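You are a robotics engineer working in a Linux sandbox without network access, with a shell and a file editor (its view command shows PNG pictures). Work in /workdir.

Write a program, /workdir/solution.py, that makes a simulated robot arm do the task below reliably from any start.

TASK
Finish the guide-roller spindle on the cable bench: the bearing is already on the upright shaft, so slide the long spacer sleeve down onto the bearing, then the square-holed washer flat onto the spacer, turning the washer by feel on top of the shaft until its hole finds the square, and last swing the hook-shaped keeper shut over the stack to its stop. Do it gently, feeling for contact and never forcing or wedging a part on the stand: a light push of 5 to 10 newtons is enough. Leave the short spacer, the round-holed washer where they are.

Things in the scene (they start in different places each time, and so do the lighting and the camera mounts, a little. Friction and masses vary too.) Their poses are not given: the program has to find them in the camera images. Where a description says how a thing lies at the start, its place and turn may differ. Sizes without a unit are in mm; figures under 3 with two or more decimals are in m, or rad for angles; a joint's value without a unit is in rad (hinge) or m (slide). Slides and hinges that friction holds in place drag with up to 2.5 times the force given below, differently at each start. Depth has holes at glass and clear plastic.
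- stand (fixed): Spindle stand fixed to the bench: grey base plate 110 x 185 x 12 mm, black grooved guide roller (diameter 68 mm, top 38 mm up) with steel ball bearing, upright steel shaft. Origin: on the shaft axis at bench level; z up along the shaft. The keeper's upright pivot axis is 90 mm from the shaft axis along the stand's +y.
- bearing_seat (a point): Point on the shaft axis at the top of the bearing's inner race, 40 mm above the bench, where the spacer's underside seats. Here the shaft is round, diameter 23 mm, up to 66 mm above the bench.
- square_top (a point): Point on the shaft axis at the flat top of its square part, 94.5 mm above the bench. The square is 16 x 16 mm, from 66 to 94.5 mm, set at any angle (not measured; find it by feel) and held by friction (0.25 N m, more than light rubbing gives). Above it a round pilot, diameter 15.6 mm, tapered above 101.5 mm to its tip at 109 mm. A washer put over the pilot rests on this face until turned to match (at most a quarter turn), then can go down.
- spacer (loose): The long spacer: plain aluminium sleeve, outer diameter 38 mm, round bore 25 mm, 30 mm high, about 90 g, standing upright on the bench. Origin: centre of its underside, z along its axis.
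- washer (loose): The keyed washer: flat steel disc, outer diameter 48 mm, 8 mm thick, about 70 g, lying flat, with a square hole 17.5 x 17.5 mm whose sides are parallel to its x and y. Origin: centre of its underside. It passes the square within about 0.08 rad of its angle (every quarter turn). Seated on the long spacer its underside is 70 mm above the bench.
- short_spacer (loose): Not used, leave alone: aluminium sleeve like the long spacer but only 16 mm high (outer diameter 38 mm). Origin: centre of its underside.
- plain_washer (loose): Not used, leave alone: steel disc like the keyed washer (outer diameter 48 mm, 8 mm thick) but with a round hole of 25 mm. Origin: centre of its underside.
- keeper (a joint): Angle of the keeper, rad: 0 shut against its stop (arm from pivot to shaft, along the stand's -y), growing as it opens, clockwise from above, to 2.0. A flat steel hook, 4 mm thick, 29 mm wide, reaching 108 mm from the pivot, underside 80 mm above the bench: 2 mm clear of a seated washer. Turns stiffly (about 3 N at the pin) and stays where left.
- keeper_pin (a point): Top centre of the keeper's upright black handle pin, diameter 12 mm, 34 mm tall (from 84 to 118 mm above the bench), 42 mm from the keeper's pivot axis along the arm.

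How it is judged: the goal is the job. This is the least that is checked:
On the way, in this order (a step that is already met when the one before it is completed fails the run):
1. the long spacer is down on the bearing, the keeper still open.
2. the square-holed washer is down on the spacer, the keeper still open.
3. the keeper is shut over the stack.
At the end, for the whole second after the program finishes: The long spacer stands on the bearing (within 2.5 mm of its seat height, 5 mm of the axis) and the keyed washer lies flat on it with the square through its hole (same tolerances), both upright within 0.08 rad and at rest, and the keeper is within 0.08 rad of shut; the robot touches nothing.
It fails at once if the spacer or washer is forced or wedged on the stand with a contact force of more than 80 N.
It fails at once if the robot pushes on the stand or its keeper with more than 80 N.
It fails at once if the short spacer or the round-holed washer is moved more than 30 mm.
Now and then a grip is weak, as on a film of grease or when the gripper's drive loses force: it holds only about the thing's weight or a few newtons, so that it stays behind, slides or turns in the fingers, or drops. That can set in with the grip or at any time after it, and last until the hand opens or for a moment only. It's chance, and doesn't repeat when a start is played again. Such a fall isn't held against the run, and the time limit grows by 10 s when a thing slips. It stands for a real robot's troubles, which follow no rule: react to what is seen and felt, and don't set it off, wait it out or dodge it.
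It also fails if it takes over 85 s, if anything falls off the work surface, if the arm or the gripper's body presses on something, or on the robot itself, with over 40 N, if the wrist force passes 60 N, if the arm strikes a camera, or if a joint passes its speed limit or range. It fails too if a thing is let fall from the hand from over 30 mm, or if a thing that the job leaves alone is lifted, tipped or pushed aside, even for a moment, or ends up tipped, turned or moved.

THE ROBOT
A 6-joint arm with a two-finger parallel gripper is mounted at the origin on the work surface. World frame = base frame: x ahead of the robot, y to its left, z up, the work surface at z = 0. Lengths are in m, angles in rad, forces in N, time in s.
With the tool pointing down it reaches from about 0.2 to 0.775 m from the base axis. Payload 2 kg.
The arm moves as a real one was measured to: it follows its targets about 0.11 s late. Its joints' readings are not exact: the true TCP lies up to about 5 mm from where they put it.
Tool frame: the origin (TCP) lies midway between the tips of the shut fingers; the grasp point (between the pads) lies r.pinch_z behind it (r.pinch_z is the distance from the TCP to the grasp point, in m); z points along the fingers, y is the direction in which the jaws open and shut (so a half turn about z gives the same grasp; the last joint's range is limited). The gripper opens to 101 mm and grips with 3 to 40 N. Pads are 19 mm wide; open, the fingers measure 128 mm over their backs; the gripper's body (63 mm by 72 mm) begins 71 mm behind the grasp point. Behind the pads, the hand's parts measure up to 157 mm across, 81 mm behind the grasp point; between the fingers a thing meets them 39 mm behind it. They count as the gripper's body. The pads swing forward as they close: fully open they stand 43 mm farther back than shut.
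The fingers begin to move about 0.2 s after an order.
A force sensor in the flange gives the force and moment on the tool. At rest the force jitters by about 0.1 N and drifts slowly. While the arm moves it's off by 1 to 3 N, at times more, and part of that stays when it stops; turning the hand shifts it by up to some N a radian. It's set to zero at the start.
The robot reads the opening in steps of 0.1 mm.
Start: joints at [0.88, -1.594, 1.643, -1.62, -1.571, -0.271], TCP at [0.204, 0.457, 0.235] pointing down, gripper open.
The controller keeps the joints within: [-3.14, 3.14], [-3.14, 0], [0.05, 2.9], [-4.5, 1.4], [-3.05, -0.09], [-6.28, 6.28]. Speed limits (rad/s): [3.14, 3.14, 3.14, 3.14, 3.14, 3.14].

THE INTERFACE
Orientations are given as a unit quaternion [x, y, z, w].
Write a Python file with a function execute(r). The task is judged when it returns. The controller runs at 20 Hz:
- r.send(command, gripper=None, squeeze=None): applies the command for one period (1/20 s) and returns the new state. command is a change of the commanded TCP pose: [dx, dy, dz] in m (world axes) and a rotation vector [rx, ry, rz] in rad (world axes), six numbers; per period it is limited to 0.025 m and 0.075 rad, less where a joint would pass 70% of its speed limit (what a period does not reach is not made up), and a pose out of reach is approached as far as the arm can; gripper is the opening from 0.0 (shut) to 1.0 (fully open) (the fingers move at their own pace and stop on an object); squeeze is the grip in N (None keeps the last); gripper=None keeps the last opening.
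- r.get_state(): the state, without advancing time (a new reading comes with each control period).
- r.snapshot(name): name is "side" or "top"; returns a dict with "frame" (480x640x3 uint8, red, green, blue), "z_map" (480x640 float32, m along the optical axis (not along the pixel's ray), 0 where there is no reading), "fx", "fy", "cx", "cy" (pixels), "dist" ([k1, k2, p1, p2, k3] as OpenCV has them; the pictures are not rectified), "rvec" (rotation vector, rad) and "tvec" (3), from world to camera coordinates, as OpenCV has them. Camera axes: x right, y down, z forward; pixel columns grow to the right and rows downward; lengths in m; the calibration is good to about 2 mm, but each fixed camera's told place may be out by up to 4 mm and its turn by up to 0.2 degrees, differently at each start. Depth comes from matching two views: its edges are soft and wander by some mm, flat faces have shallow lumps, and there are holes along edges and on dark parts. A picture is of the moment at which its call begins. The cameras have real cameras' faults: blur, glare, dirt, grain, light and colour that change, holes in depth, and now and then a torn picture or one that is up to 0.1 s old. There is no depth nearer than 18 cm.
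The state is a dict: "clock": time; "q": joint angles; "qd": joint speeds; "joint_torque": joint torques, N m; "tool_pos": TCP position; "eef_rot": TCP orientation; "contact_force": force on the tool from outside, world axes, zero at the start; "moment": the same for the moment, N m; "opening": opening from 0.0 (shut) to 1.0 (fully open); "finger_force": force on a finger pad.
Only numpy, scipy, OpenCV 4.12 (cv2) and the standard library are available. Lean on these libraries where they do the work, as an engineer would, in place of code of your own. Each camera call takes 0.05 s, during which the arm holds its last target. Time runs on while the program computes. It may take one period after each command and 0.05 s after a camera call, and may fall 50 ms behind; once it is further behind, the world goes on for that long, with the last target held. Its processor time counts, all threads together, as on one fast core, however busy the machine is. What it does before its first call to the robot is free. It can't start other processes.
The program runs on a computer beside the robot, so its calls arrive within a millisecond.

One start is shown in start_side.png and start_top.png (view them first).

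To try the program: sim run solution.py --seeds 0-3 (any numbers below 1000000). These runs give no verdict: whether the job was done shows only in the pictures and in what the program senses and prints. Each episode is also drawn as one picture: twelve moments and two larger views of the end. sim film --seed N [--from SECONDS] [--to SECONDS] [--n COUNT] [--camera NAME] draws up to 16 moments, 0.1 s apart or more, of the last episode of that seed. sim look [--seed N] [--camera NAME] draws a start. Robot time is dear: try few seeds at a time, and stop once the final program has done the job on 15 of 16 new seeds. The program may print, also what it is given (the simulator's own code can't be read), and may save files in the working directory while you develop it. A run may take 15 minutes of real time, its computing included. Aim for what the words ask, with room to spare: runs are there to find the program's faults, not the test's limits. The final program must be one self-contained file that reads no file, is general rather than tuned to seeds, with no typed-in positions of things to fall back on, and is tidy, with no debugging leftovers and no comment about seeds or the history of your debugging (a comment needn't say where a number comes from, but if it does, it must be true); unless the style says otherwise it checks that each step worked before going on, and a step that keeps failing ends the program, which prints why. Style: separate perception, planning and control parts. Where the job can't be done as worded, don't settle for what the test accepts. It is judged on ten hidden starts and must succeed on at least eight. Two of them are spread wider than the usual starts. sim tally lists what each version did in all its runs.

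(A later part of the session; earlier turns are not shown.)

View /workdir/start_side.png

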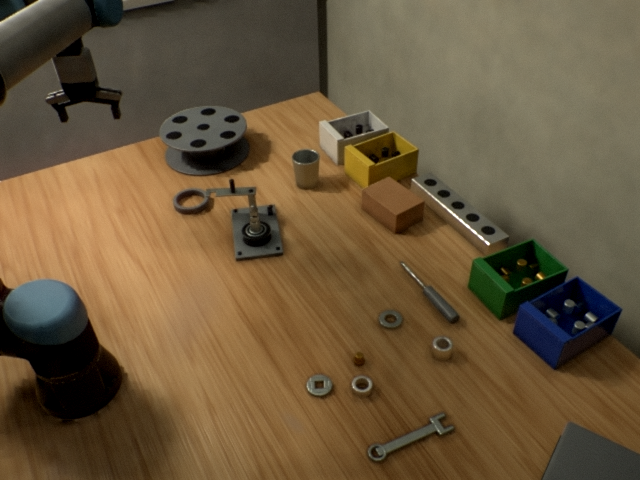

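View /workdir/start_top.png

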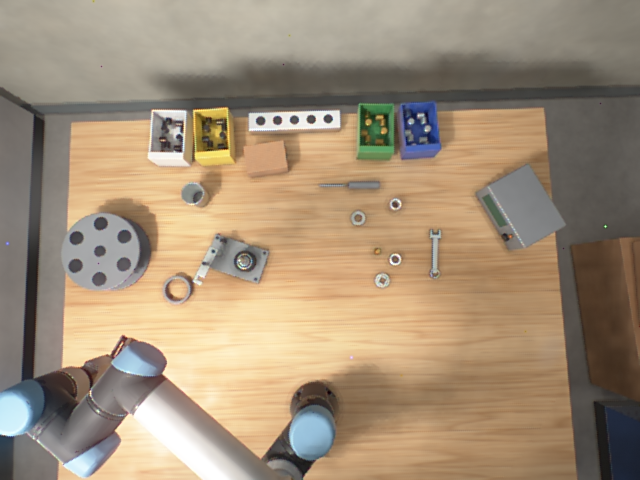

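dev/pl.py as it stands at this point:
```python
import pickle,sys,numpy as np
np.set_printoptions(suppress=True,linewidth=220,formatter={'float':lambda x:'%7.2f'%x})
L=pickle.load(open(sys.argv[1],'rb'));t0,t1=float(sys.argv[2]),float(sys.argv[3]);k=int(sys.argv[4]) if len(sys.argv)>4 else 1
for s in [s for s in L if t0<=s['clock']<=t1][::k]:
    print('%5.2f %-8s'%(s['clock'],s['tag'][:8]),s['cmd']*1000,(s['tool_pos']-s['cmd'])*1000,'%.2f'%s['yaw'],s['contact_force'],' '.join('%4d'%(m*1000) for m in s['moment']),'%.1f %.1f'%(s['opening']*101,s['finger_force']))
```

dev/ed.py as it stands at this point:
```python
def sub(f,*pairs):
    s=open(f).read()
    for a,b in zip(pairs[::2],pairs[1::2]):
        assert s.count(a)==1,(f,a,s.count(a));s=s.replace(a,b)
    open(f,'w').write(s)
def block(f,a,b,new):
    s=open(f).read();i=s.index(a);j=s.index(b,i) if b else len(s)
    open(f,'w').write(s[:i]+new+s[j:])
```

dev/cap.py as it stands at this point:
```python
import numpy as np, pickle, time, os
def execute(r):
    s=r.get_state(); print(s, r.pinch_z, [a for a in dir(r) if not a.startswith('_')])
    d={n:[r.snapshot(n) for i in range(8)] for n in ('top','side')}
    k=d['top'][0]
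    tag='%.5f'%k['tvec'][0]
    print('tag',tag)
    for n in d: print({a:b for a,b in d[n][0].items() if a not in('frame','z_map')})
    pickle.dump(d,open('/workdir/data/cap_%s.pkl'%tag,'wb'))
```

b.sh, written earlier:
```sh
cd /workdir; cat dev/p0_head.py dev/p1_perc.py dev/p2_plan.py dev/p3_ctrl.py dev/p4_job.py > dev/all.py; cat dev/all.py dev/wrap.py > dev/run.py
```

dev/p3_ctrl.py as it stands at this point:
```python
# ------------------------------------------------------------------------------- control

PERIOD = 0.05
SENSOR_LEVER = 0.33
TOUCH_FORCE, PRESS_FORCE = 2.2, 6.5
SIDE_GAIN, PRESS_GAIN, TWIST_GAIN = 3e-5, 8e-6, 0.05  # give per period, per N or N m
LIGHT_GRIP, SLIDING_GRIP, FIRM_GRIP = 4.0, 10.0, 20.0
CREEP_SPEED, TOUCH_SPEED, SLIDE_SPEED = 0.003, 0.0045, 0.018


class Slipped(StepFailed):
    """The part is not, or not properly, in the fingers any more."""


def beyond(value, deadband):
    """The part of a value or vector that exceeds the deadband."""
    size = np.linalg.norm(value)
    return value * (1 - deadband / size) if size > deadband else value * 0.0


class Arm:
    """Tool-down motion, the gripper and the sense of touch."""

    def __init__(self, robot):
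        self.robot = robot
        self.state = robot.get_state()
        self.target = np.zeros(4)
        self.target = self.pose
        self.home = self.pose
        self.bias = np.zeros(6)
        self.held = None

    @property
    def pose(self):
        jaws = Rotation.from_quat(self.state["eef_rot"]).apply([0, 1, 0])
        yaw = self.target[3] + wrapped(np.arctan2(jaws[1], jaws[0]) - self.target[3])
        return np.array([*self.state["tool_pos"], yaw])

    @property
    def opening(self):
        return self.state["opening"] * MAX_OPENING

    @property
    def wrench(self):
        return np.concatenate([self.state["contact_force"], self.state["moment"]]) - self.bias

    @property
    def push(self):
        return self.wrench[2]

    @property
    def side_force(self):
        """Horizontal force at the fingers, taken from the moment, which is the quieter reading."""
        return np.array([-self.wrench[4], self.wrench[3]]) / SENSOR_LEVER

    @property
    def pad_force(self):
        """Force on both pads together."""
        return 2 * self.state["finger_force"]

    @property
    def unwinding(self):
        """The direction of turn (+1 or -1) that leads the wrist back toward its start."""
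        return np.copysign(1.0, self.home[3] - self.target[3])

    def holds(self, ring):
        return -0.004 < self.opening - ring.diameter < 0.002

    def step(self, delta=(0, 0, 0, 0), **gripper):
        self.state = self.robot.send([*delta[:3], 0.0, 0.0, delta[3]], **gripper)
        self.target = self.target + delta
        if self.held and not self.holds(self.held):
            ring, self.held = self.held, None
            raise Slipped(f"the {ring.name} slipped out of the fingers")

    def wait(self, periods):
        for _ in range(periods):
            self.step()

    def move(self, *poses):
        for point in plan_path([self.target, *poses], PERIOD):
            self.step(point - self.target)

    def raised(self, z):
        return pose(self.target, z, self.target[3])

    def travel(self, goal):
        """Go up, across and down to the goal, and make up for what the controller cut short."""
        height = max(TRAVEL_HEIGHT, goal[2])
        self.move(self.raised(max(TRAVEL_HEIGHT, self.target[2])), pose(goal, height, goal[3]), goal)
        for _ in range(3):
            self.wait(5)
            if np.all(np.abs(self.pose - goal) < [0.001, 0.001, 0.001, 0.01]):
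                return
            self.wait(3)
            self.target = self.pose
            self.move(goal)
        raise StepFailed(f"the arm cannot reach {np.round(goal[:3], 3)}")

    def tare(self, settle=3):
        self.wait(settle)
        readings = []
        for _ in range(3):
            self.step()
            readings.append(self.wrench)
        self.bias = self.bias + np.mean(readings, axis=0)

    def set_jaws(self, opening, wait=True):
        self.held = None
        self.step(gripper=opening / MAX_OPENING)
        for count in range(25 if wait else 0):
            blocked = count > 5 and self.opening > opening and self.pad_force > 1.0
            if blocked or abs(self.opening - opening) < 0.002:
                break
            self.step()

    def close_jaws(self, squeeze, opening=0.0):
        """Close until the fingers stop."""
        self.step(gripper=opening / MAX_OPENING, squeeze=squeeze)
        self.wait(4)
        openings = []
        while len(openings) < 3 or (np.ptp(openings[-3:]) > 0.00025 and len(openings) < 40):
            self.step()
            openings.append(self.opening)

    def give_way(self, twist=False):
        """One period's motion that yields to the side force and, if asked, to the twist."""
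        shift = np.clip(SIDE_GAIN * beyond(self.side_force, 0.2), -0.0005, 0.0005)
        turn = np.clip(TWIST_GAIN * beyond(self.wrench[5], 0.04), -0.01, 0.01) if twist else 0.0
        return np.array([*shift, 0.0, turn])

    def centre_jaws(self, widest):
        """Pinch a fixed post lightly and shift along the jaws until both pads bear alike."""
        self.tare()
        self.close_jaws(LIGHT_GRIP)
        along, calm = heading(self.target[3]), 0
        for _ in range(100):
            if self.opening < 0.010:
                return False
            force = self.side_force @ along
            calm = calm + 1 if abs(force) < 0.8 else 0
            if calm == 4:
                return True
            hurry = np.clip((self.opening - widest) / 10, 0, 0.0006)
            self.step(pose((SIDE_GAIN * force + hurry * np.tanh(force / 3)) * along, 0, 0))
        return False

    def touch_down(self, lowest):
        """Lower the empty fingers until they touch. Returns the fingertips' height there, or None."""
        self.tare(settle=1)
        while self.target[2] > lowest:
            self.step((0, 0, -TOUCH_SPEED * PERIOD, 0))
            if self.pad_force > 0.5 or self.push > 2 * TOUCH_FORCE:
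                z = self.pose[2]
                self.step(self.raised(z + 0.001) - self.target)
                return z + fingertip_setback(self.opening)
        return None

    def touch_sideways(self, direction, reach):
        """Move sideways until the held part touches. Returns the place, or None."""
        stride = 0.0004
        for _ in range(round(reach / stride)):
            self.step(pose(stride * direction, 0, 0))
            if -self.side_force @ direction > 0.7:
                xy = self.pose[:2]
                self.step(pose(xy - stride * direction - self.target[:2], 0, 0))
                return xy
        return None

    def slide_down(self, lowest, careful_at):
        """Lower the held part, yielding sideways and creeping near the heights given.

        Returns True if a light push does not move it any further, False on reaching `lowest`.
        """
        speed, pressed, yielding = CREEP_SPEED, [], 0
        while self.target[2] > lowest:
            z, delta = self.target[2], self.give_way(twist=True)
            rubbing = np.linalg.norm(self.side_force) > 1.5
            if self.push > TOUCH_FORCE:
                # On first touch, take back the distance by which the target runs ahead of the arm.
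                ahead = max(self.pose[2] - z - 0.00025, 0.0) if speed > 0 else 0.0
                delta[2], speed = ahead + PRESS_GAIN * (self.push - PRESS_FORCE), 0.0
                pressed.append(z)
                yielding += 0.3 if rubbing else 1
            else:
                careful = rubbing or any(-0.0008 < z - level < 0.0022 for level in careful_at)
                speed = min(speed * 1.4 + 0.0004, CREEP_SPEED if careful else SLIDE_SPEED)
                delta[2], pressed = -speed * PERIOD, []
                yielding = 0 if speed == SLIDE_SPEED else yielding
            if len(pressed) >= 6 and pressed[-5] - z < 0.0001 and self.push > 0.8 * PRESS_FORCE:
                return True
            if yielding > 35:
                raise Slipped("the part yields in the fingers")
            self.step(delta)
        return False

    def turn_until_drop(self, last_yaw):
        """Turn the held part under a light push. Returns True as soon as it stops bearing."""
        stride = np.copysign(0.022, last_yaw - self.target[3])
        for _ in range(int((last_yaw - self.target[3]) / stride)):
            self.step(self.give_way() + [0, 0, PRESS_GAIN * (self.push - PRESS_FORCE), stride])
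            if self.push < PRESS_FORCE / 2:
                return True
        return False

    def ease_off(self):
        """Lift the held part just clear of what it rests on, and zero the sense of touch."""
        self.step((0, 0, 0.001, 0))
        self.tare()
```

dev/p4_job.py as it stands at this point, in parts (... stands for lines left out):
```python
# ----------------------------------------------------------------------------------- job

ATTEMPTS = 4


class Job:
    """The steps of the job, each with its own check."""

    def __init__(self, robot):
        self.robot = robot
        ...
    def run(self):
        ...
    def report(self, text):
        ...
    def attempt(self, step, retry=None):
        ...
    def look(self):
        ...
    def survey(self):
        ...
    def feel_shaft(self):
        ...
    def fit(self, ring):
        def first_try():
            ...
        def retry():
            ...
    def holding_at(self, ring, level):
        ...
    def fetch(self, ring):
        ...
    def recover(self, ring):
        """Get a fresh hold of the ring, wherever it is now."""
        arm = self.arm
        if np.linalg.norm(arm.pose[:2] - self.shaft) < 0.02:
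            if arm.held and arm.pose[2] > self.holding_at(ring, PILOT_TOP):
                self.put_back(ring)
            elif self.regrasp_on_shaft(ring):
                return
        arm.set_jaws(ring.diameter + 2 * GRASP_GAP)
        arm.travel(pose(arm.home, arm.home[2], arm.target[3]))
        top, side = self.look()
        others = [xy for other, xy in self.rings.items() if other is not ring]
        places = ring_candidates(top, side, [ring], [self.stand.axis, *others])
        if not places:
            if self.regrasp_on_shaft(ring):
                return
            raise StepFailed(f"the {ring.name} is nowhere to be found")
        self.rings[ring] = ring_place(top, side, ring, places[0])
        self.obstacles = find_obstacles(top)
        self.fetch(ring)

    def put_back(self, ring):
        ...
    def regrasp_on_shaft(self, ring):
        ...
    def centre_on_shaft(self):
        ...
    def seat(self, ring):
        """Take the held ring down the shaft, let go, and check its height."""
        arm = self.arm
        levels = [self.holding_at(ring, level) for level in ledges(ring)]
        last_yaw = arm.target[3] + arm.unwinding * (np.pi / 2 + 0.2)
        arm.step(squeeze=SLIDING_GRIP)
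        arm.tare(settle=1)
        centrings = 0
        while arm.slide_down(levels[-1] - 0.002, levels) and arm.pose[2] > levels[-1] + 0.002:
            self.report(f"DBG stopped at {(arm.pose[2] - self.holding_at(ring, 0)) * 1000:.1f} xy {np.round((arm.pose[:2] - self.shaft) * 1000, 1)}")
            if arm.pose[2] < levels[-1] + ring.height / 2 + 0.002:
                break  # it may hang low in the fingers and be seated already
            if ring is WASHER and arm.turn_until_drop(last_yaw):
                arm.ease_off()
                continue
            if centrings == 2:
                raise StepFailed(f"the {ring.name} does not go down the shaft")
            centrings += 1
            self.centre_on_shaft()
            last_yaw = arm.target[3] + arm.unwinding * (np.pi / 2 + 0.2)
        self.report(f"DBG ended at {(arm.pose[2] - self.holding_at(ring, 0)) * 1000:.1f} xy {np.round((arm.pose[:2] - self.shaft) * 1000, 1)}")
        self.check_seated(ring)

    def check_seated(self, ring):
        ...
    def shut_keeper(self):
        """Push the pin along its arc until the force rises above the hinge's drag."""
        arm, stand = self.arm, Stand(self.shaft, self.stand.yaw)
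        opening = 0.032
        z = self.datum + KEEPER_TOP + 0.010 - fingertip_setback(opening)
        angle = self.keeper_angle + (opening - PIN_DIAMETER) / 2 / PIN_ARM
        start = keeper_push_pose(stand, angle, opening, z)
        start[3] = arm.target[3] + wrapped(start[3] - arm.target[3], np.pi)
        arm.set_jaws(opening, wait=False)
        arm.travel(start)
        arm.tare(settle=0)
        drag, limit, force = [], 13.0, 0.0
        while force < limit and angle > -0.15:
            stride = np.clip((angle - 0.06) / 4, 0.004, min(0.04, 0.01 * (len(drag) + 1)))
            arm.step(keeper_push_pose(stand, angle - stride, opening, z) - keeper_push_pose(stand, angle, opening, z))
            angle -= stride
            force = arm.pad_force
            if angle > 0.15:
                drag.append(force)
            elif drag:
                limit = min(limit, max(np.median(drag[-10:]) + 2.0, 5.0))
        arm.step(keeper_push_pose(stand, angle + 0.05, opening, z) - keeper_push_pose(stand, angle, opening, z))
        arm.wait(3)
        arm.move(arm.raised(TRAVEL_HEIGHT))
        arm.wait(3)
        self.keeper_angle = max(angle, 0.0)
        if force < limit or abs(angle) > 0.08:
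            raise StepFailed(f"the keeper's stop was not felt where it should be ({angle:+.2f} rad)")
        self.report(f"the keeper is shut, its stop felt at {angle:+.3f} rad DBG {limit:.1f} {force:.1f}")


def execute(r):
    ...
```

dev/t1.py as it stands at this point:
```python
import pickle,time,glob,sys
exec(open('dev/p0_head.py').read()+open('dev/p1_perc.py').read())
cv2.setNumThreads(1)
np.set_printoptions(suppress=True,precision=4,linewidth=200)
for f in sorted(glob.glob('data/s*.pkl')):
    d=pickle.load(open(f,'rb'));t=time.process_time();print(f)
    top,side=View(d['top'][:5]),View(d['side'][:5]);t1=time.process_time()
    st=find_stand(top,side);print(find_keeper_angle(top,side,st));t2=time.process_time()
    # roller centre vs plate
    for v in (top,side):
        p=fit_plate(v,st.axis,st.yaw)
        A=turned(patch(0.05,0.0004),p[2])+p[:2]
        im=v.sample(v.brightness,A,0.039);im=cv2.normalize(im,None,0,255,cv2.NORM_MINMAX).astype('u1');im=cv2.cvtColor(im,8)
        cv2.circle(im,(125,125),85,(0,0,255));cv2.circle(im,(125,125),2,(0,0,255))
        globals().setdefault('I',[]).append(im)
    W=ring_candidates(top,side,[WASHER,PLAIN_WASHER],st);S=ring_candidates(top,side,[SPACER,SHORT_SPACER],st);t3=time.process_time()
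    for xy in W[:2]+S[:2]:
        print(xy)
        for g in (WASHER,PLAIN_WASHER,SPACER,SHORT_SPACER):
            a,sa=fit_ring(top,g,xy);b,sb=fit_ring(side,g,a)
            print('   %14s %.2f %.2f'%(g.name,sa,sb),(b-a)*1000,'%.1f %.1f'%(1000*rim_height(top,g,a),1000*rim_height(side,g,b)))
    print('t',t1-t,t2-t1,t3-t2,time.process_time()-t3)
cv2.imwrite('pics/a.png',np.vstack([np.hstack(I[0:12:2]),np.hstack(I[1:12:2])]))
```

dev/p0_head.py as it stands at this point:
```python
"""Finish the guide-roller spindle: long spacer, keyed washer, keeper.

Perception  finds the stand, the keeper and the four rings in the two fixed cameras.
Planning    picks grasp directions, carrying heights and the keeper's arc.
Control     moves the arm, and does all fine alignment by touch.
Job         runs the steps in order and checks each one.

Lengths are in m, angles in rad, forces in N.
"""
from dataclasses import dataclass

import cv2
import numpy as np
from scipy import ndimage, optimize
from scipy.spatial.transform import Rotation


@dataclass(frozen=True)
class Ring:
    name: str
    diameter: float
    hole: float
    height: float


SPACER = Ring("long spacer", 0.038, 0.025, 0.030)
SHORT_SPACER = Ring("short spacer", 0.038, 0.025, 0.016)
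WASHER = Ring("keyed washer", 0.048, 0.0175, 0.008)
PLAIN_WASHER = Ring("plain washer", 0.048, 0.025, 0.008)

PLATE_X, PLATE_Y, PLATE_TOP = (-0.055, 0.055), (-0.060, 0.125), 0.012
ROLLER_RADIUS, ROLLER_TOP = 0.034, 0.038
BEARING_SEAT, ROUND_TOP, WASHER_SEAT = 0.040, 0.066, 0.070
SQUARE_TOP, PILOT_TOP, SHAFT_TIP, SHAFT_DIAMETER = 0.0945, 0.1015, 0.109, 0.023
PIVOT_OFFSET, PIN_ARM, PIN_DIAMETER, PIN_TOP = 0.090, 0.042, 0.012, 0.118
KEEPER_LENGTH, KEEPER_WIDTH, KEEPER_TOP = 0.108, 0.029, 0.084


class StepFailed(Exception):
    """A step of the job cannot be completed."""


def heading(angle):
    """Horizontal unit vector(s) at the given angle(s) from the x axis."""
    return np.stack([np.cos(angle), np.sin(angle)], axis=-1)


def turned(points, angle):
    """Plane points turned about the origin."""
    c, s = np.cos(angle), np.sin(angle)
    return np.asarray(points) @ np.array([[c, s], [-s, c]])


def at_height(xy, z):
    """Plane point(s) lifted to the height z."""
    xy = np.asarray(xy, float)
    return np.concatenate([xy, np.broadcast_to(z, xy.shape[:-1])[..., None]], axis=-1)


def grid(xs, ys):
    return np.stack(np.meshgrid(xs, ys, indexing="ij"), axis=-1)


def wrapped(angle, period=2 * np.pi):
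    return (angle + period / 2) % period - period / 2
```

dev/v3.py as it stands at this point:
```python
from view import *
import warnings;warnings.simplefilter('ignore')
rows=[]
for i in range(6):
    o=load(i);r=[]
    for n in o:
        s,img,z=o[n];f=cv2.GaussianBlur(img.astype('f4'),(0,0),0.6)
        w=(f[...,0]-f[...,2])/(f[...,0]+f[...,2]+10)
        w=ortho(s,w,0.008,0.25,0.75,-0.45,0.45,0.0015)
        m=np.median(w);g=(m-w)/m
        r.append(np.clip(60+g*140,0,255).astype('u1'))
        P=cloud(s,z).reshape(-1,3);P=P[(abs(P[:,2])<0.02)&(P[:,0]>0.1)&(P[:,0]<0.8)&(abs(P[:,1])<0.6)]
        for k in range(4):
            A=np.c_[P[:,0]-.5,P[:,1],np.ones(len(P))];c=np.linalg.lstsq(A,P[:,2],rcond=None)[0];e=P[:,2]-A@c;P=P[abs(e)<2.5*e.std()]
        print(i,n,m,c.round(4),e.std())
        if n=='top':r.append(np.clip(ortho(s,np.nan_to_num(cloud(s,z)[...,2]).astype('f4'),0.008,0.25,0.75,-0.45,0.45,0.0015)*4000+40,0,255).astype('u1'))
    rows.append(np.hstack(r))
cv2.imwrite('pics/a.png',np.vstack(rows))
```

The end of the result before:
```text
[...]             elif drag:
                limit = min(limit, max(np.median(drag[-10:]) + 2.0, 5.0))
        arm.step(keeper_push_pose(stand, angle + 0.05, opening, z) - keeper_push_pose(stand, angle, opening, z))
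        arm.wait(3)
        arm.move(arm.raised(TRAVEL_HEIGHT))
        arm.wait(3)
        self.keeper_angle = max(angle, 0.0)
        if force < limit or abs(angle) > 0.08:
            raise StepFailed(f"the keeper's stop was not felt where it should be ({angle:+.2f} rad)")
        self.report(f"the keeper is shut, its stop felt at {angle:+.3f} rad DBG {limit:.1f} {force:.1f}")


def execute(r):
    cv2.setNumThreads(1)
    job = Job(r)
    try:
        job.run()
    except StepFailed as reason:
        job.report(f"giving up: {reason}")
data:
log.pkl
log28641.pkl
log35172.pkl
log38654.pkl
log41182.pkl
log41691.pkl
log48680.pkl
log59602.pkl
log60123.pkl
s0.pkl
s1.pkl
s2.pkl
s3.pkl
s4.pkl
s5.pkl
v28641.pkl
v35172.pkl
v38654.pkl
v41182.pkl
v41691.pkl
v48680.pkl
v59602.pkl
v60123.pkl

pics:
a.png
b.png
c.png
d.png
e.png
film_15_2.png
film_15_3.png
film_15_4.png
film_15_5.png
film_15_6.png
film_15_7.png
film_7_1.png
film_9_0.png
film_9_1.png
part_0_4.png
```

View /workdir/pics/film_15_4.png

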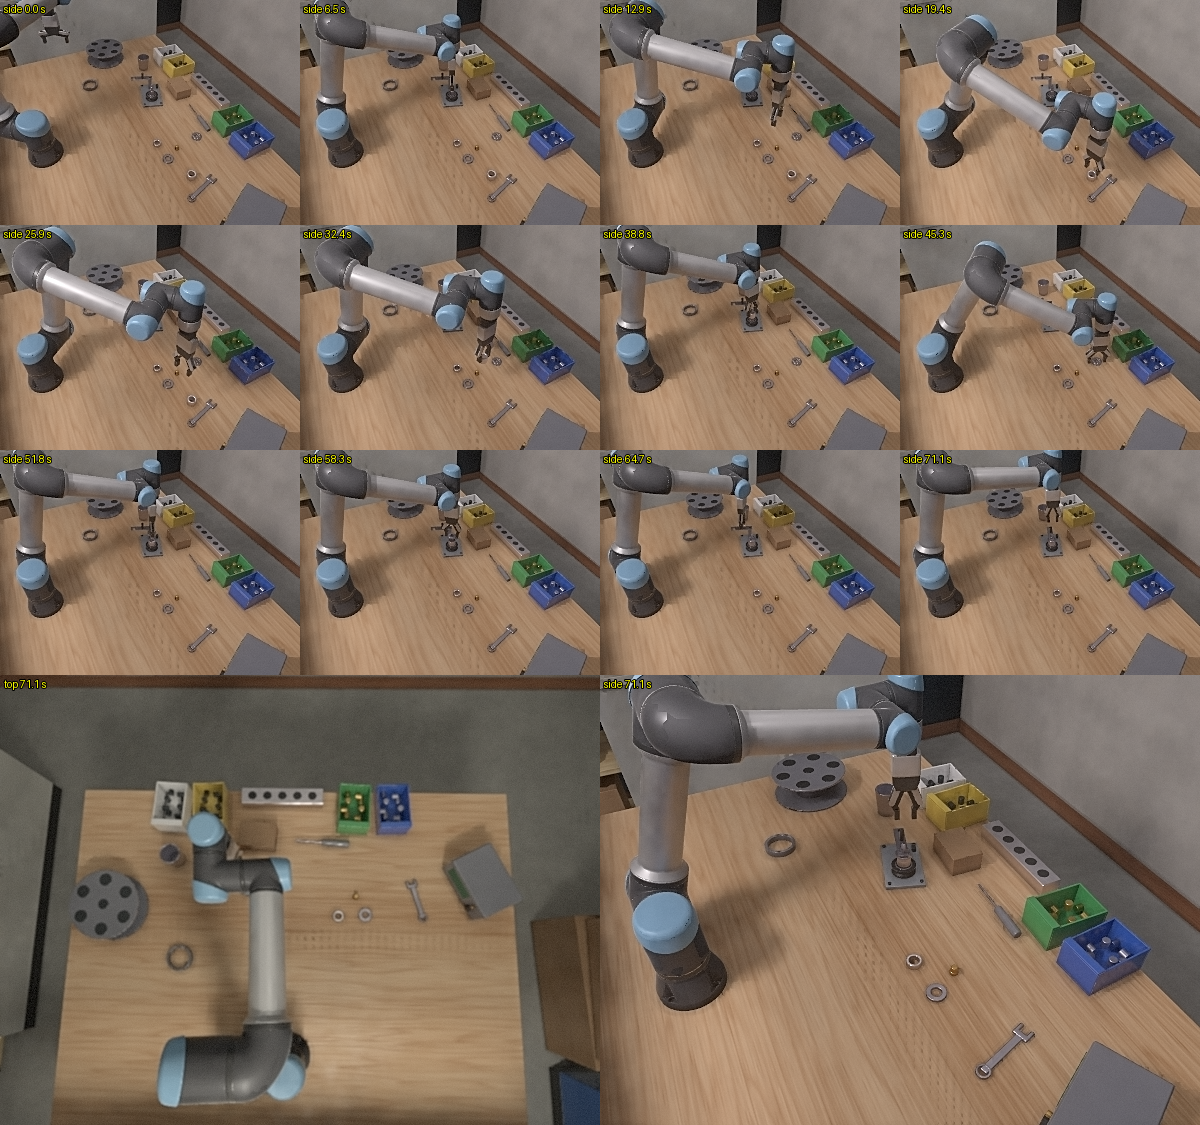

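```bash
cd /workdir; cat > dev/tr.py <<'E'
import pickle,sys,numpy as np
for t in sys.argv[1:]:
    L=pickle.load(open(f'data/log{t}.pkl','rb'))
    I=[i for i in range(len(L)-1) if L[i]['tag']=='turn_until_drop' and L[i+1]['tag']!='turn_until_drop']
    for i in I:
        print(t,L[i]['clock'],'yaw',L[i]['yaw'])
        print('  Fz before',np.round([s['contact_force'][2]-L[i+7]['contact_force'][2] for s in L[i-11:i+2]],1))
        print('  z  before',np.round([1000*(s['tool_pos'][2]-L[i-11]['tool_pos'][2]) for s in L[i-11:i+2]],2))
        print('  Fz after ',np.round([s['contact_force'][2]-L[i+7]['contact_force'][2] for s in L[i+8:i+60:3]],1))
        print('  Mz after ',np.round([1000*(s['moment'][2]-L[i+7]['moment'][2]) for s in L[i+8:i+60:3]]))
        print('  z after  ',np.round([1000*(s['tool_pos'][2]-L[i-11]['tool_pos'][2]) for s in L[i+8:i+60:3]],1))
E
sed -i '1a np.set_printoptions(linewidth=200,suppress=True)' dev/tr.py; python3 dev/tr.py 60123 38654 41691 59602 41182 48680; python3 dev/pl.py data/log41182.pkl 57.2 58.5 2
```

```text
60123 41.1417 yaw 1.1307963267948953
  Fz before [5.9 6.5 6.3 7.  6.6 6.4 6.  5.1 6.2 5.4 4.9 3.1 0.7]
  z  before [ 0.   -0.01 -0.01 -0.02 -0.04 -0.06 -0.07 -0.09 -0.13 -0.15 -0.21 -0.3  -0.43]
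  Fz after  [ 0.1  0.4 -0.2  0.5  0.7  1.6  1.5  2.4  0.   1.4  1.8  1.6  1.   2.2 -0.1  0.5  1.4  1.3]
  Mz after  [  9.  19.   4.  11.   1.  -3. -10. -18. -28. -24. -20. -13. -25. -25. -32. -22. -23. -22.]
  z after   [  0.3   0.   -0.4  -0.8  -1.2  -2.   -4.1  -6.8  -7.4  -7.3  -8.  -10.  -12.7 -15.3 -17.2 -16.8 -17.1 -18.7]
38654 57.2417 yaw -0.3175298641951789
  Fz before [6.1 6.8 7.9 6.7 7.2 6.4 6.6 6.9 5.9 6.4 4.5 0.9 0.6]
  z  before [ 0.   -0.02 -0.   -0.03 -0.04 -0.05 -0.08 -0.11 -0.13 -0.17 -0.27 -0.48 -0.65]
  Fz after  [0.3 0.6 0.7 1.  0.9 0.3 1.2 1.  1.7 1.3 1.2 1.  0.9 0.8 0.8 0.9 4.6 4.6]
  Mz after  [  4.   5.   0.   8.  -1.   9.  -3.   0. -11.  -6.  -3.   6.  -5.  10.   9.  -0.   8.   1.]
  z after   [  0.2  -0.1  -0.5  -1.   -1.6  -3.1  -5.8  -8.5 -11.2 -13.9 -16.5 -19.3 -21.9 -23.1 -23.6 -24.1 -24.2 -24.2]
41691 49.6083 yaw 1.1383523761663554
  Fz before [ 3.2  3.5  4.3  3.4  3.5  3.   3.8  4.6  3.7  3.1  2.4  0.3 -2.1]
  z  before [ 0.   -0.01 -0.01 -0.03 -0.08 -0.07 -0.07 -0.1  -0.14 -0.15 -0.21 -0.34 -0.53]
  Fz after  [ 0.2 -0.2 -0.2 -0.4 -0.5 -1.5 -1.7 -1.8 -1.  -1.6 -1.6  0.4 -1.3 -0.9 -0.9 -1.1  3.1  3. ]
  Mz after  [ 10.  21.   2.  32.  27.  30.   1.  41.  49.   8.  32.  45.   6. -10.  -9.  -1. -21.  -9.]
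  z after   [  0.3  -0.   -0.5  -0.9  -1.4  -2.5  -4.9  -7.6 -10.3 -13.  -15.7 -18.5 -21.2 -23.  -23.6 -24.  -24.3 -24.3]
59602 40.775 yaw 0.3080048137888718
  Fz before [7.1 7.5 6.7 5.5 6.7 6.3 6.4 6.9 6.4 6.6 5.9 3.8 3.8]
  z  before [ 0.   -0.   -0.01 -0.03 -0.01 -0.03 -0.06 -0.07 -0.09 -0.1  -0.12 -0.14 -0.17]
  Fz after  [0.2 1.4 3.2 3.2 3.8 4.  4.3 4.3 4.8 4.8 3.1 3.7 1.5 1.7 2.2 2.  2.5 3. ]
  Mz after  [  0.   2.  -1. -17.   2.  -9.   6. -10. -12.  -4. -18.  -9. -32. -28. -41. -39. -54. -51.]
  z after   [ 0.3  0.  -0.2 -0.3 -0.3 -0.4 -0.4 -0.4 -0.4 -0.5 -0.5 -0.6 -0.8 -0.9 -1.3 -1.7 -1.7 -1.8]
41182 43.3083 yaw -1.5047963267948978
  Fz before [6.2 5.9 5.9 6.1 6.1 6.3 6.4 6.4 6.7 6.5 5.8 4.1 3.5]
  z  before [ 0.   -0.02 -0.03 -0.03 -0.04 -0.05 -0.05 -0.06 -0.06 -0.07 -0.07 -0.22 -0.35]
  Fz after  [-0.   1.4  2.3  3.1  3.3  3.8  3.9  2.6  0.3  1.3  1.   3.  -2.  -0.4  2.4  0.8 -0.2  1.8]
  Mz after  [-7.  2.  2.  5. -5.  4.  1. 22. 43. 28. 40. 77. 75. 42. 61. 61. 34. 51.]
  z after   [ 0.4  0.1 -0.2 -0.5 -0.5 -0.5 -0.6 -0.7 -0.9 -1.  -1.5 -2.6 -3.2 -3.1 -3.4 -4.3 -4.2 -4.4]
48680 48.35 yaw -0.45099693899574667
  Fz before [ 4.5  5.1  4.5  4.5  4.3  3.9  2.6  3.6  3.7  2.9  2.1 -0.3 -0.8]
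  z  before [ 0.   -0.   -0.01 -0.04 -0.05 -0.08 -0.09 -0.13 -0.19 -0.21 -0.25 -0.41 -0.57]
  Fz after  [ 0.1  0.  -0.2  0.3  0.2 -0.4 -0.7 -0.1  0.4 -0.5 -0.1 -0.3 -0.8  1.2  1.2  1.4  1.1  1.3]
  Mz after  [-0. 10. -1. 11.  9. 10. -3.  4.  5. -4.  9.  4. -4.  2.  7. -9. -2. -3.]
  z after   [ -1.8  -3.6  -5.9  -8.3 -10.7 -13.1 -15.5 -17.9 -20.3 -22.5 -23.2 -23.7 -24.1 -24.2 -24.2 -24.2 -24.2 -24.2]
57.21 shut_kee [ 544.72  346.63   87.69] [  -1.09   -0.06    0.02] 0.19 [  -8.64   -2.26    5.99] -740 2630   74 32.2 3.6
57.31 shut_kee [ 545.07  346.63   87.69] [  -1.07   -0.07    0.04] 0.20 [  -8.47   -1.06    5.56] -740 2645   73 32.2 3.6
57.41 shut_kee [ 545.42  346.64   87.69] [  -1.08   -0.09    0.03] 0.21 [  -8.09   -1.74    4.83] -792 2621   70 32.2 3.6
57.51 shut_kee [ 545.76  346.65   87.69] [  -1.07   -0.10    0.04] 0.22 [  -8.93   -2.21    4.92] -836 2623   83 32.2 3.6
57.61 shut_kee [ 546.11  346.66   87.69] [  -1.08   -0.11    0.03] 0.22 [  -8.67   -2.07    5.13] -835 2605   75 32.2 3.6
57.71 shut_kee [ 546.45  346.68   87.69] [  -1.08   -0.12    0.02] 0.23 [  -8.14   -1.66    5.17] -837 2598   67 32.2 3.6
57.81 shut_kee [ 546.80  346.69   87.69] [  -1.07   -0.14    0.02] 0.24 [  -8.98   -1.55    5.71] -865 2602   68 32.2 3.6
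57.91 shut_kee [ 547.14  346.71   87.69] [  -1.06   -0.15    0.02] 0.25 [  -8.62   -3.04    5.59] -902 2705   81 32.2 3.8
58.01 shut_kee [ 547.49  346.74   87.69] [  -1.26   -0.09    0.00] 0.26 [ -11.76   -2.60    6.37] -840 3470   90 32.2 4.9
58.11 shut_kee [ 545.50  346.64   87.69] [   0.77    0.13   -0.01] 0.21 [ -12.66   -2.22    7.56] -858 3817  111 32.2 5.5
58.21 shut_kee [ 545.50  346.64   87.69] [   0.15   -0.00    0.00] 0.21 [  -2.34    1.24    0.02] -147  399   15 32.0 0.5
58.31 move     [ 545.50  346.64   89.69] [   0.00    0.01   -1.91] 0.21 [  -1.13    0.91   -0.23]   30   21   10 32.0 0.0
58.41 move     [ 545.50  346.64   99.69] [  -0.19   -0.08   -9.01] 0.21 [  -0.32   -0.00   -1.49]   -2   23    5 32.0 0.0
```

```bash
cd /workdir/dev; python3 - <<'E'
from ed import *
f='p3_ctrl.py'
sub(f,'3e-5, 8e-6, 0.05','3e-5, 8e-6, 0.1','beyond(self.wrench[5], 0.04)','beyond(self.wrench[5], 0.025)',
'''            if len(pressed) >= 6 and pressed[-5] - z < 0.0001 and self.push > 0.8 * PRESS_FORCE:
                return True
            if yielding > 35:
                raise Slipped("the part yields in the fingers")
''','''            firm = len(pressed) >= 6 and pressed[-5] - z < 0.0001 and self.push > 0.8 * PRESS_FORCE
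            if firm or yielding > 30:
                return True
''',
'if self.push < PRESS_FORCE / 2:','if self.push < 0.4 * PRESS_FORCE:',
'''    def ease_off(self):''','''    def ease_off(self, turn=0.0):''','self.step((0, 0, 0.001, 0))\n        self.tare()','self.step((0, 0, 0.001, turn))\n        self.tare(settle=4)')
f='p4_job.py'
sub(f,'''            if ring is WASHER and arm.turn_until_drop(last_yaw):
                arm.ease_off()
''','''            if ring is WASHER and arm.push < 0.65 * PRESS_FORCE:
                raise StepFailed(f"the {ring.name} yields in the fingers")
            if ring is WASHER and arm.turn_until_drop(last_yaw):
                arm.ease_off(np.copysign(0.04, last_yaw - arm.target[3]))  # on to the middle of the play
''','self.holding_at(ring, PILOT_TOP)','self.holding_at(ring, ledges(ring)[-1] + MAX_FALL)','ATTEMPTS = 4','ATTEMPTS = 4\nMAX_FALL = 0.029',
'np.median(drag[-10:]) + 2.0','np.median(drag[-10:]) + 1.2',
'''        self.keeper_angle = max(angle, 0.0)
        if force < limit or abs(angle) > 0.08:''','''        angle += force / SIDE_STIFFNESS / PIN_ARM
        self.keeper_angle = max(angle, 0.0)
        if force < limit or abs(angle) > 0.06:''')
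sub('p3_ctrl.py','SENSOR_LEVER = 0.33','SENSOR_LEVER = 0.33  # from the force sensor to the fingers\nSIDE_STIFFNESS = 8000.0  # N/m')
sub('p0_head.py','SQUARE_TOP, PILOT_TOP, SHAFT_TIP, SHAFT_DIAMETER = 0.0945, 0.1015, 0.109','SQUARE_TOP, SHAFT_TIP, SHAFT_DIAMETER = 0.0945, 0.109')
E
cd ..; sh dev/b.sh; mkdir -p data/p; cat > dev/cap.py <<'E'
import pickle
def execute(r):
    d={n:[r.snapshot(n) for i in range(5)] for n in ('top','side')}
    tag='%05d'%abs(d['top'][0]['tvec'][0]*1e6);print('tag',tag)
    pickle.dump(d,open('/workdir/data/p/%s.pkl'%tag,'wb'))
E
sim run dev/cap.py --seeds 100-139 > dev/cap.out; cat > dev/t2.py <<'E'
import pickle,re,io,contextlib
exec(open('dev/all.py').read())
np.set_printoptions(suppress=True,precision=3,linewidth=200)
txt=open('dev/cap.out').read();tiles=[]
for seed,tag in zip(re.findall(r'seed (\d+): ran',txt),re.findall(r'tag (\d+)',txt)):
    d=pickle.load(open(f'data/p/{tag}.pkl','rb'));o=io.StringIO()
    try:
      with contextlib.redirect_stdout(o):
        top,side=View(d['top']),View(d['side']);st=find_stand(top,side);k=find_keeper_angle(top,side,st);R=find_rings(top,side,st);ob=find_obstacles(top)
        for g in(SPACER,WASHER):plan_grasps(g,R[g],ob,0,0)
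    except StepFailed as e: print(seed,'FAIL',e,o.getvalue());continue
    print(seed,'k%.2f'%k,re.sub(r'\s+',' ',o.getvalue().replace('DBG','').replace('clearance','c')))
    im=d['side'][2]['frame'][...,::-1].copy();im=(255*(im/255.)**.7).astype('u1')
    def px(xy,z):
        l=(at_height(xy,z)-side.position)@side.rotation.T;return l[:2]/l[2]*side.focal+side.centre
    c=px((st.axis+st.pivot)/2,0.06);T=cv2.resize(cv2.getRectSubPix(im,(110,110),tuple(c)),None,fx=2,fy=2)
    for xy,z in((st.axis,.109),(st.pivot,.085),(st.pivot+PIN_ARM*heading(st.arm_direction(k)),.118)):
        cv2.circle(T,tuple(np.round((px(xy,z)-c)*2+109.5).astype(int).tolist()),2,(0,0,255),-1)
    cv2.putText(T,seed,(2,14),0,.5,(255,255,255))
    P=[cv2.resize(cv2.getRectSubPix(im,(44,44),tuple(px(R[g],g.height))),(110,110),interpolation=2) for g in(SPACER,WASHER)]
    tiles.append(np.hstack([T,np.vstack(P)]))
while len(tiles)%6:tiles.append(tiles[0]*0)
cv2.imwrite('pics/a.png',np.vstack([np.hstack(tiles[i:i+6]) for i in range(0,len(tiles),6)]))
E
python3 dev/t2.py
```

View /workdir/pics/a.png

```text
100 k1.80  stand 0.0061 [0.576 0.136] [ 0.575 0.136 -0.37 ] [ 0.572 0.139 -0.363] keeper 0.53 rings [0.01 0.21] [0.009 0.037] c 0.0 0.0152 c 0.02 0.02 
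101 k2.02  stand 0.0044 [0.48 0.03] [0.478 0.032 0.075] [0.477 0.025 0.073] keeper 0.6 rings [0.17 0. ] [0.012 0.033] c 0.02 0.02 c 0.02 0.02 
102 k1.75  stand 0.0055 [0.478 0.218] [ 0.476 0.22 -0.163] [ 0.475 0.214 -0.162] keeper 0.59 rings [0.01 0.16] [0.01 0.029] c 0.02 0.02 c 0.02 0.02 
103 k1.50  stand 0.0048 [0.518 0.108] [0.517 0.107 0.288] [0.514 0.106 0.286] keeper 0.59 rings [ 0.16 -0.01] [0.011 0.028] c 0.02 0.02 c 0.02 0.02 
104 k1.90  stand 0.0053 [0.548 0.112] [ 0.55 0.113 -0.299] [ 0.547 0.111 -0.299] keeper 0.54 rings [ 0.15 -0.05] [0.01 0.035] c 0.02 0.02 c 0.0188 0.02 
105 k1.58  stand 0.0063 [0.616 0.142] [0.614 0.141 0.013] [ 0.612 0.14 -0.003] keeper 0.57 rings [0.17 0.02] [0.01 0.021] c 0.02 0.02 c 0.02 0.02 
106 k1.52  stand 0.0056 [0.63 0.006] [ 0.63 0.004 -0.031] [ 0.627 0.007 -0.033] keeper 0.59 rings [0.01 0.17] [0.016 0.035] c 0.02 0.02 c 0.02 0.02 
107 k1.52  stand 0.0055 [0.552 0.144] [0.553 0.144 0.186] [0.552 0.151 0.192] keeper 0.57 rings [0.19 0.01] [0.012 0.038] c 0.0 0.0112 c 0.02 0.02 
108 k1.48  stand 0.0051 [0.486 0.196] [ 0.488 0.195 -0.119] [ 0.484 0.191 -0.125] keeper 0.53 rings [0.18 0.04] [0.035 0.009] c 0.02 0.02 c 0.02 0.02 
109 k1.59  stand 0.0058 [0.464 0.228] [ 0.465 0.227 -0.138] [ 0.467 0.233 -0.134] keeper 0.52 rings [ 0.13 -0.02] [0.015 0.032] c 0.0106 0.0195 c 0.02 0.02 
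110 k1.99  stand 0.0062 [0.548 0.192] [0.549 0.191 0.003] [ 0.555 0.186 -0.001] keeper 0.51 rings [0.15 0.01] [0.012 0.029] c 0.02 0.02 c 0.0195 0.02 
111 k1.58  stand 0.0061 [0.482 0.142] [0.482 0.141 0.123] [0.482 0.141 0.116] keeper 0.59 rings [-0.03 0.18] [0.029 0.013] c 0.02 0.02 c 0.02 0.02 
112 k1.77  stand 0.0058 [0.566 0.236] [ 0.564 0.233 -0.385] [ 0.569 0.23 -0.386] keeper 0.51 rings [0.16 0.02] [0.013 0.035] c 0.02 0.02 c 0.02 0.02 
113 k2.03  stand 0.0052 [0.532 0.106] [0.531 0.107 0.083] [0.528 0.107 0.091] keeper 0.53 rings [0.02 0.16] [0.011 0.029] c 0.0035 0.0183 c 0.02 0.02 
114 k1.82  stand 0.0051 [0.478 0.166] [0.476 0.166 0.169] [0.481 0.166 0.162] keeper 0.56 rings [0.18 0.01] [0.01 0.039] c 0.0024 0.0186 c 0.02 0.02 
115 k1.53  stand 0.006 [0.612 0.212] [0.609 0.213 0.256] [0.613 0.207 0.253] keeper 0.57 rings [0.16 0.03] [0.03 0.009] c 0.02 0.02 c 0.02 0.02 
116 k1.78  stand 0.005 [0.538 0.112] [0.537 0.114 0.353] [0.539 0.115 0.361] keeper 0.56 rings [-0.04 0.15] [0.036 0.007] c 0.0036 0.0183 c 0.02 0.02 
117 k1.66  stand 0.0058 [0.558 0.018] [ 0.559 0.018 -0.11 ] [ 0.561 0.008 -0.116] keeper 0.52 rings [0.03 0.13] [0.011 0.03 ] c 0.02 0.02 c 0.02 0.02 
118 k1.54  stand 0.0054 [0.546 0.202] [ 0.545 0.202 -0.223] [ 0.55 0.202 -0.23 ] keeper 0.57 rings [0.16 0.01] [0.01 0.032] c 0.02 0.02 c 0.02 0.02 
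119 k1.48  stand 0.006 [0.576 0.188] [ 0.575 0.186 -0.28 ] [ 0.573 0.18 -0.285] keeper 0.54 rings [ 0.16 -0.01] [0.033 0.012] c 0.02 0.02 c 0.02 0.02 
120 k1.78  stand 0.0056 [0.62 0.13] [0.618 0.13 0.116] [0.614 0.131 0.13 ] keeper 0.58 rings [ 0.15 -0. ] [0.013 0.036] c 0.0104 0.0197 c 0.02 0.02 
121 k1.90  stand 0.0057 [0.622 0.042] [0.622 0.041 0.049] [0.626 0.048 0.066] keeper 0.55 rings [0.16 0.01] [0.037 0.013] c 0.02 0.02 c 0.02 0.02 
122 k1.73  stand 0.0051 [ 0.496 -0.026] [ 0.494 -0.028 -0.233] [ 0.494 -0.031 -0.236] keeper 0.51 rings [0.03 0.2 ] [0.009 0.031] c 0.02 0.02 c 0.02 0.02 
123 k1.92  stand 0.0055 [0.574 0.066] [ 0.575 0.063 -0.255] [ 0.578 0.057 -0.254] keeper 0.55 rings [0.17 0.04] [0.01 0.028] c 0.02 0.02 c 0.0152 0.02 
124 k2.02  stand 0.0059 [0.476 0.28 ] [0.474 0.279 0.204] [0.471 0.282 0.196] keeper 0.53 rings [-0.01 0.16] [0.009 0.034] c 0.0059 0.0193 c 0.02 0.02 
125 k1.87  stand 0.0054 [0.62 0.07] [ 0.617 0.071 -0.257] [ 0.619 0.075 -0.261] keeper 0.6 rings [0.16 0.02] [0.009 0.031] c 0.02 0.02 c 0.02 0.02 
126 k1.56  stand 0.0051 [0.552 0.11 ] [0.551 0.11 0.382] [0.545 0.107 0.389] keeper 0.58 rings [0.17 0.03] [0.011 0.021] c 0.0199 0.02 c 0.02 0.02 
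127 k1.81  stand 0.0051 [0.434 0.156] [0.432 0.155 0.315] [0.439 0.152 0.334] keeper 0.55 rings [0.05 0.18] [0.011 0.033] c 0.02 0.02 c 0.02 0.02 
128 k1.85  stand 0.0059 [0.606 0.198] [ 0.604 0.197 -0.066] [ 0.599 0.202 -0.068] keeper 0.51 rings [0.01 0.15] [0.01 0.036] c 0.02 0.02 c 0.02 0.02 
129 k1.80  stand 0.0045 [0.48 0.026] [0.48 0.026 0.318] [0.473 0.012 0.319] keeper 0.55 rings [0.04 0.19] [0.008 0.025] c 0.0 0.0164 c 0.02 0.02 
130 k1.74  stand 0.0051 [0.528 0.158] [ 0.529 0.159 -0.07 ] [ 0.53 0.158 -0.071] keeper 0.54 rings [0.04 0.16] [0.01 0.026] c 0.02 0.02 c 0.02 0.02 
131 k2.09  stand 0.0052 [0.55 0.098] [ 0.55 0.096 -0.282] [ 0.552 0.1 -0.28 ] keeper 0.52 rings [0.18 0.01] [0.011 0.038] c 0.004 0.019 c 0.02 0.02 
132 k1.78  stand 0.0049 [0.432 0.136] [0.432 0.137 0.298] [0.433 0.144 0.305] keeper 0.56 rings [-0.03 0.14] [0.038 0.011] c 0.0001 0.018 c 0.02 0.02 
133 k1.57  stand 0.0055 [0.656 0.02 ] [0.655 0.018 0.064] [0.656 0.019 0.058] keeper 0.59 rings [ 0.15 -0.02] [0.009 0.033] c 0.02 0.02 c 0.02 0.02 
134 k1.90  stand 0.0064 [0.644 0.02 ] [0.643 0.017 0.21 ] [0.652 0.013 0.228] keeper 0.59 rings [0.01 0.19] [0.007 0.031] c 0.0178 0.02 c 0.02 0.02 
135 k1.56  stand 0.0061 [0.54 0.148] [0.539 0.146 0.392] [0.537 0.147 0.388] keeper 0.58 rings [0. 0.17] [0.011 0.028] c 0.0072 0.0192 c 0.02 0.02 
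136 k1.75  stand 0.005 [0.514 0.066] [ 0.515 0.066 -0.105] [ 0.519 0.064 -0.107] keeper 0.56 rings [0.19 0.02] [0.037 0.009] c 0.02 0.02 c 0.0154 0.02 
137 k1.70  stand 0.0056 [0.548 0.182] [0.549 0.182 0.091] [0.553 0.178 0.102] keeper 0.56 rings [0.06 0.16] [0.01 0.034] c 0.02 0.02 c 0.0141 0.02 
138 k1.79  stand 0.0051 [0.532 0.05 ] [0.532 0.051 0.356] [0.53 0.057 0.354] keeper 0.57 rings [0.04 0.15] [0.012 0.036] c 0.0 0.0148 c 0.02 0.02 
139 k1.49  stand 0.0061 [0.612 0.122] [ 0.612 0.121 -0.341] [ 0.609 0.126 -0.341] keeper 0.56 rings [ 0.18 -0.01] [0.009 0.033] c 0.0041 0.0193 c 0.02 0.02
```

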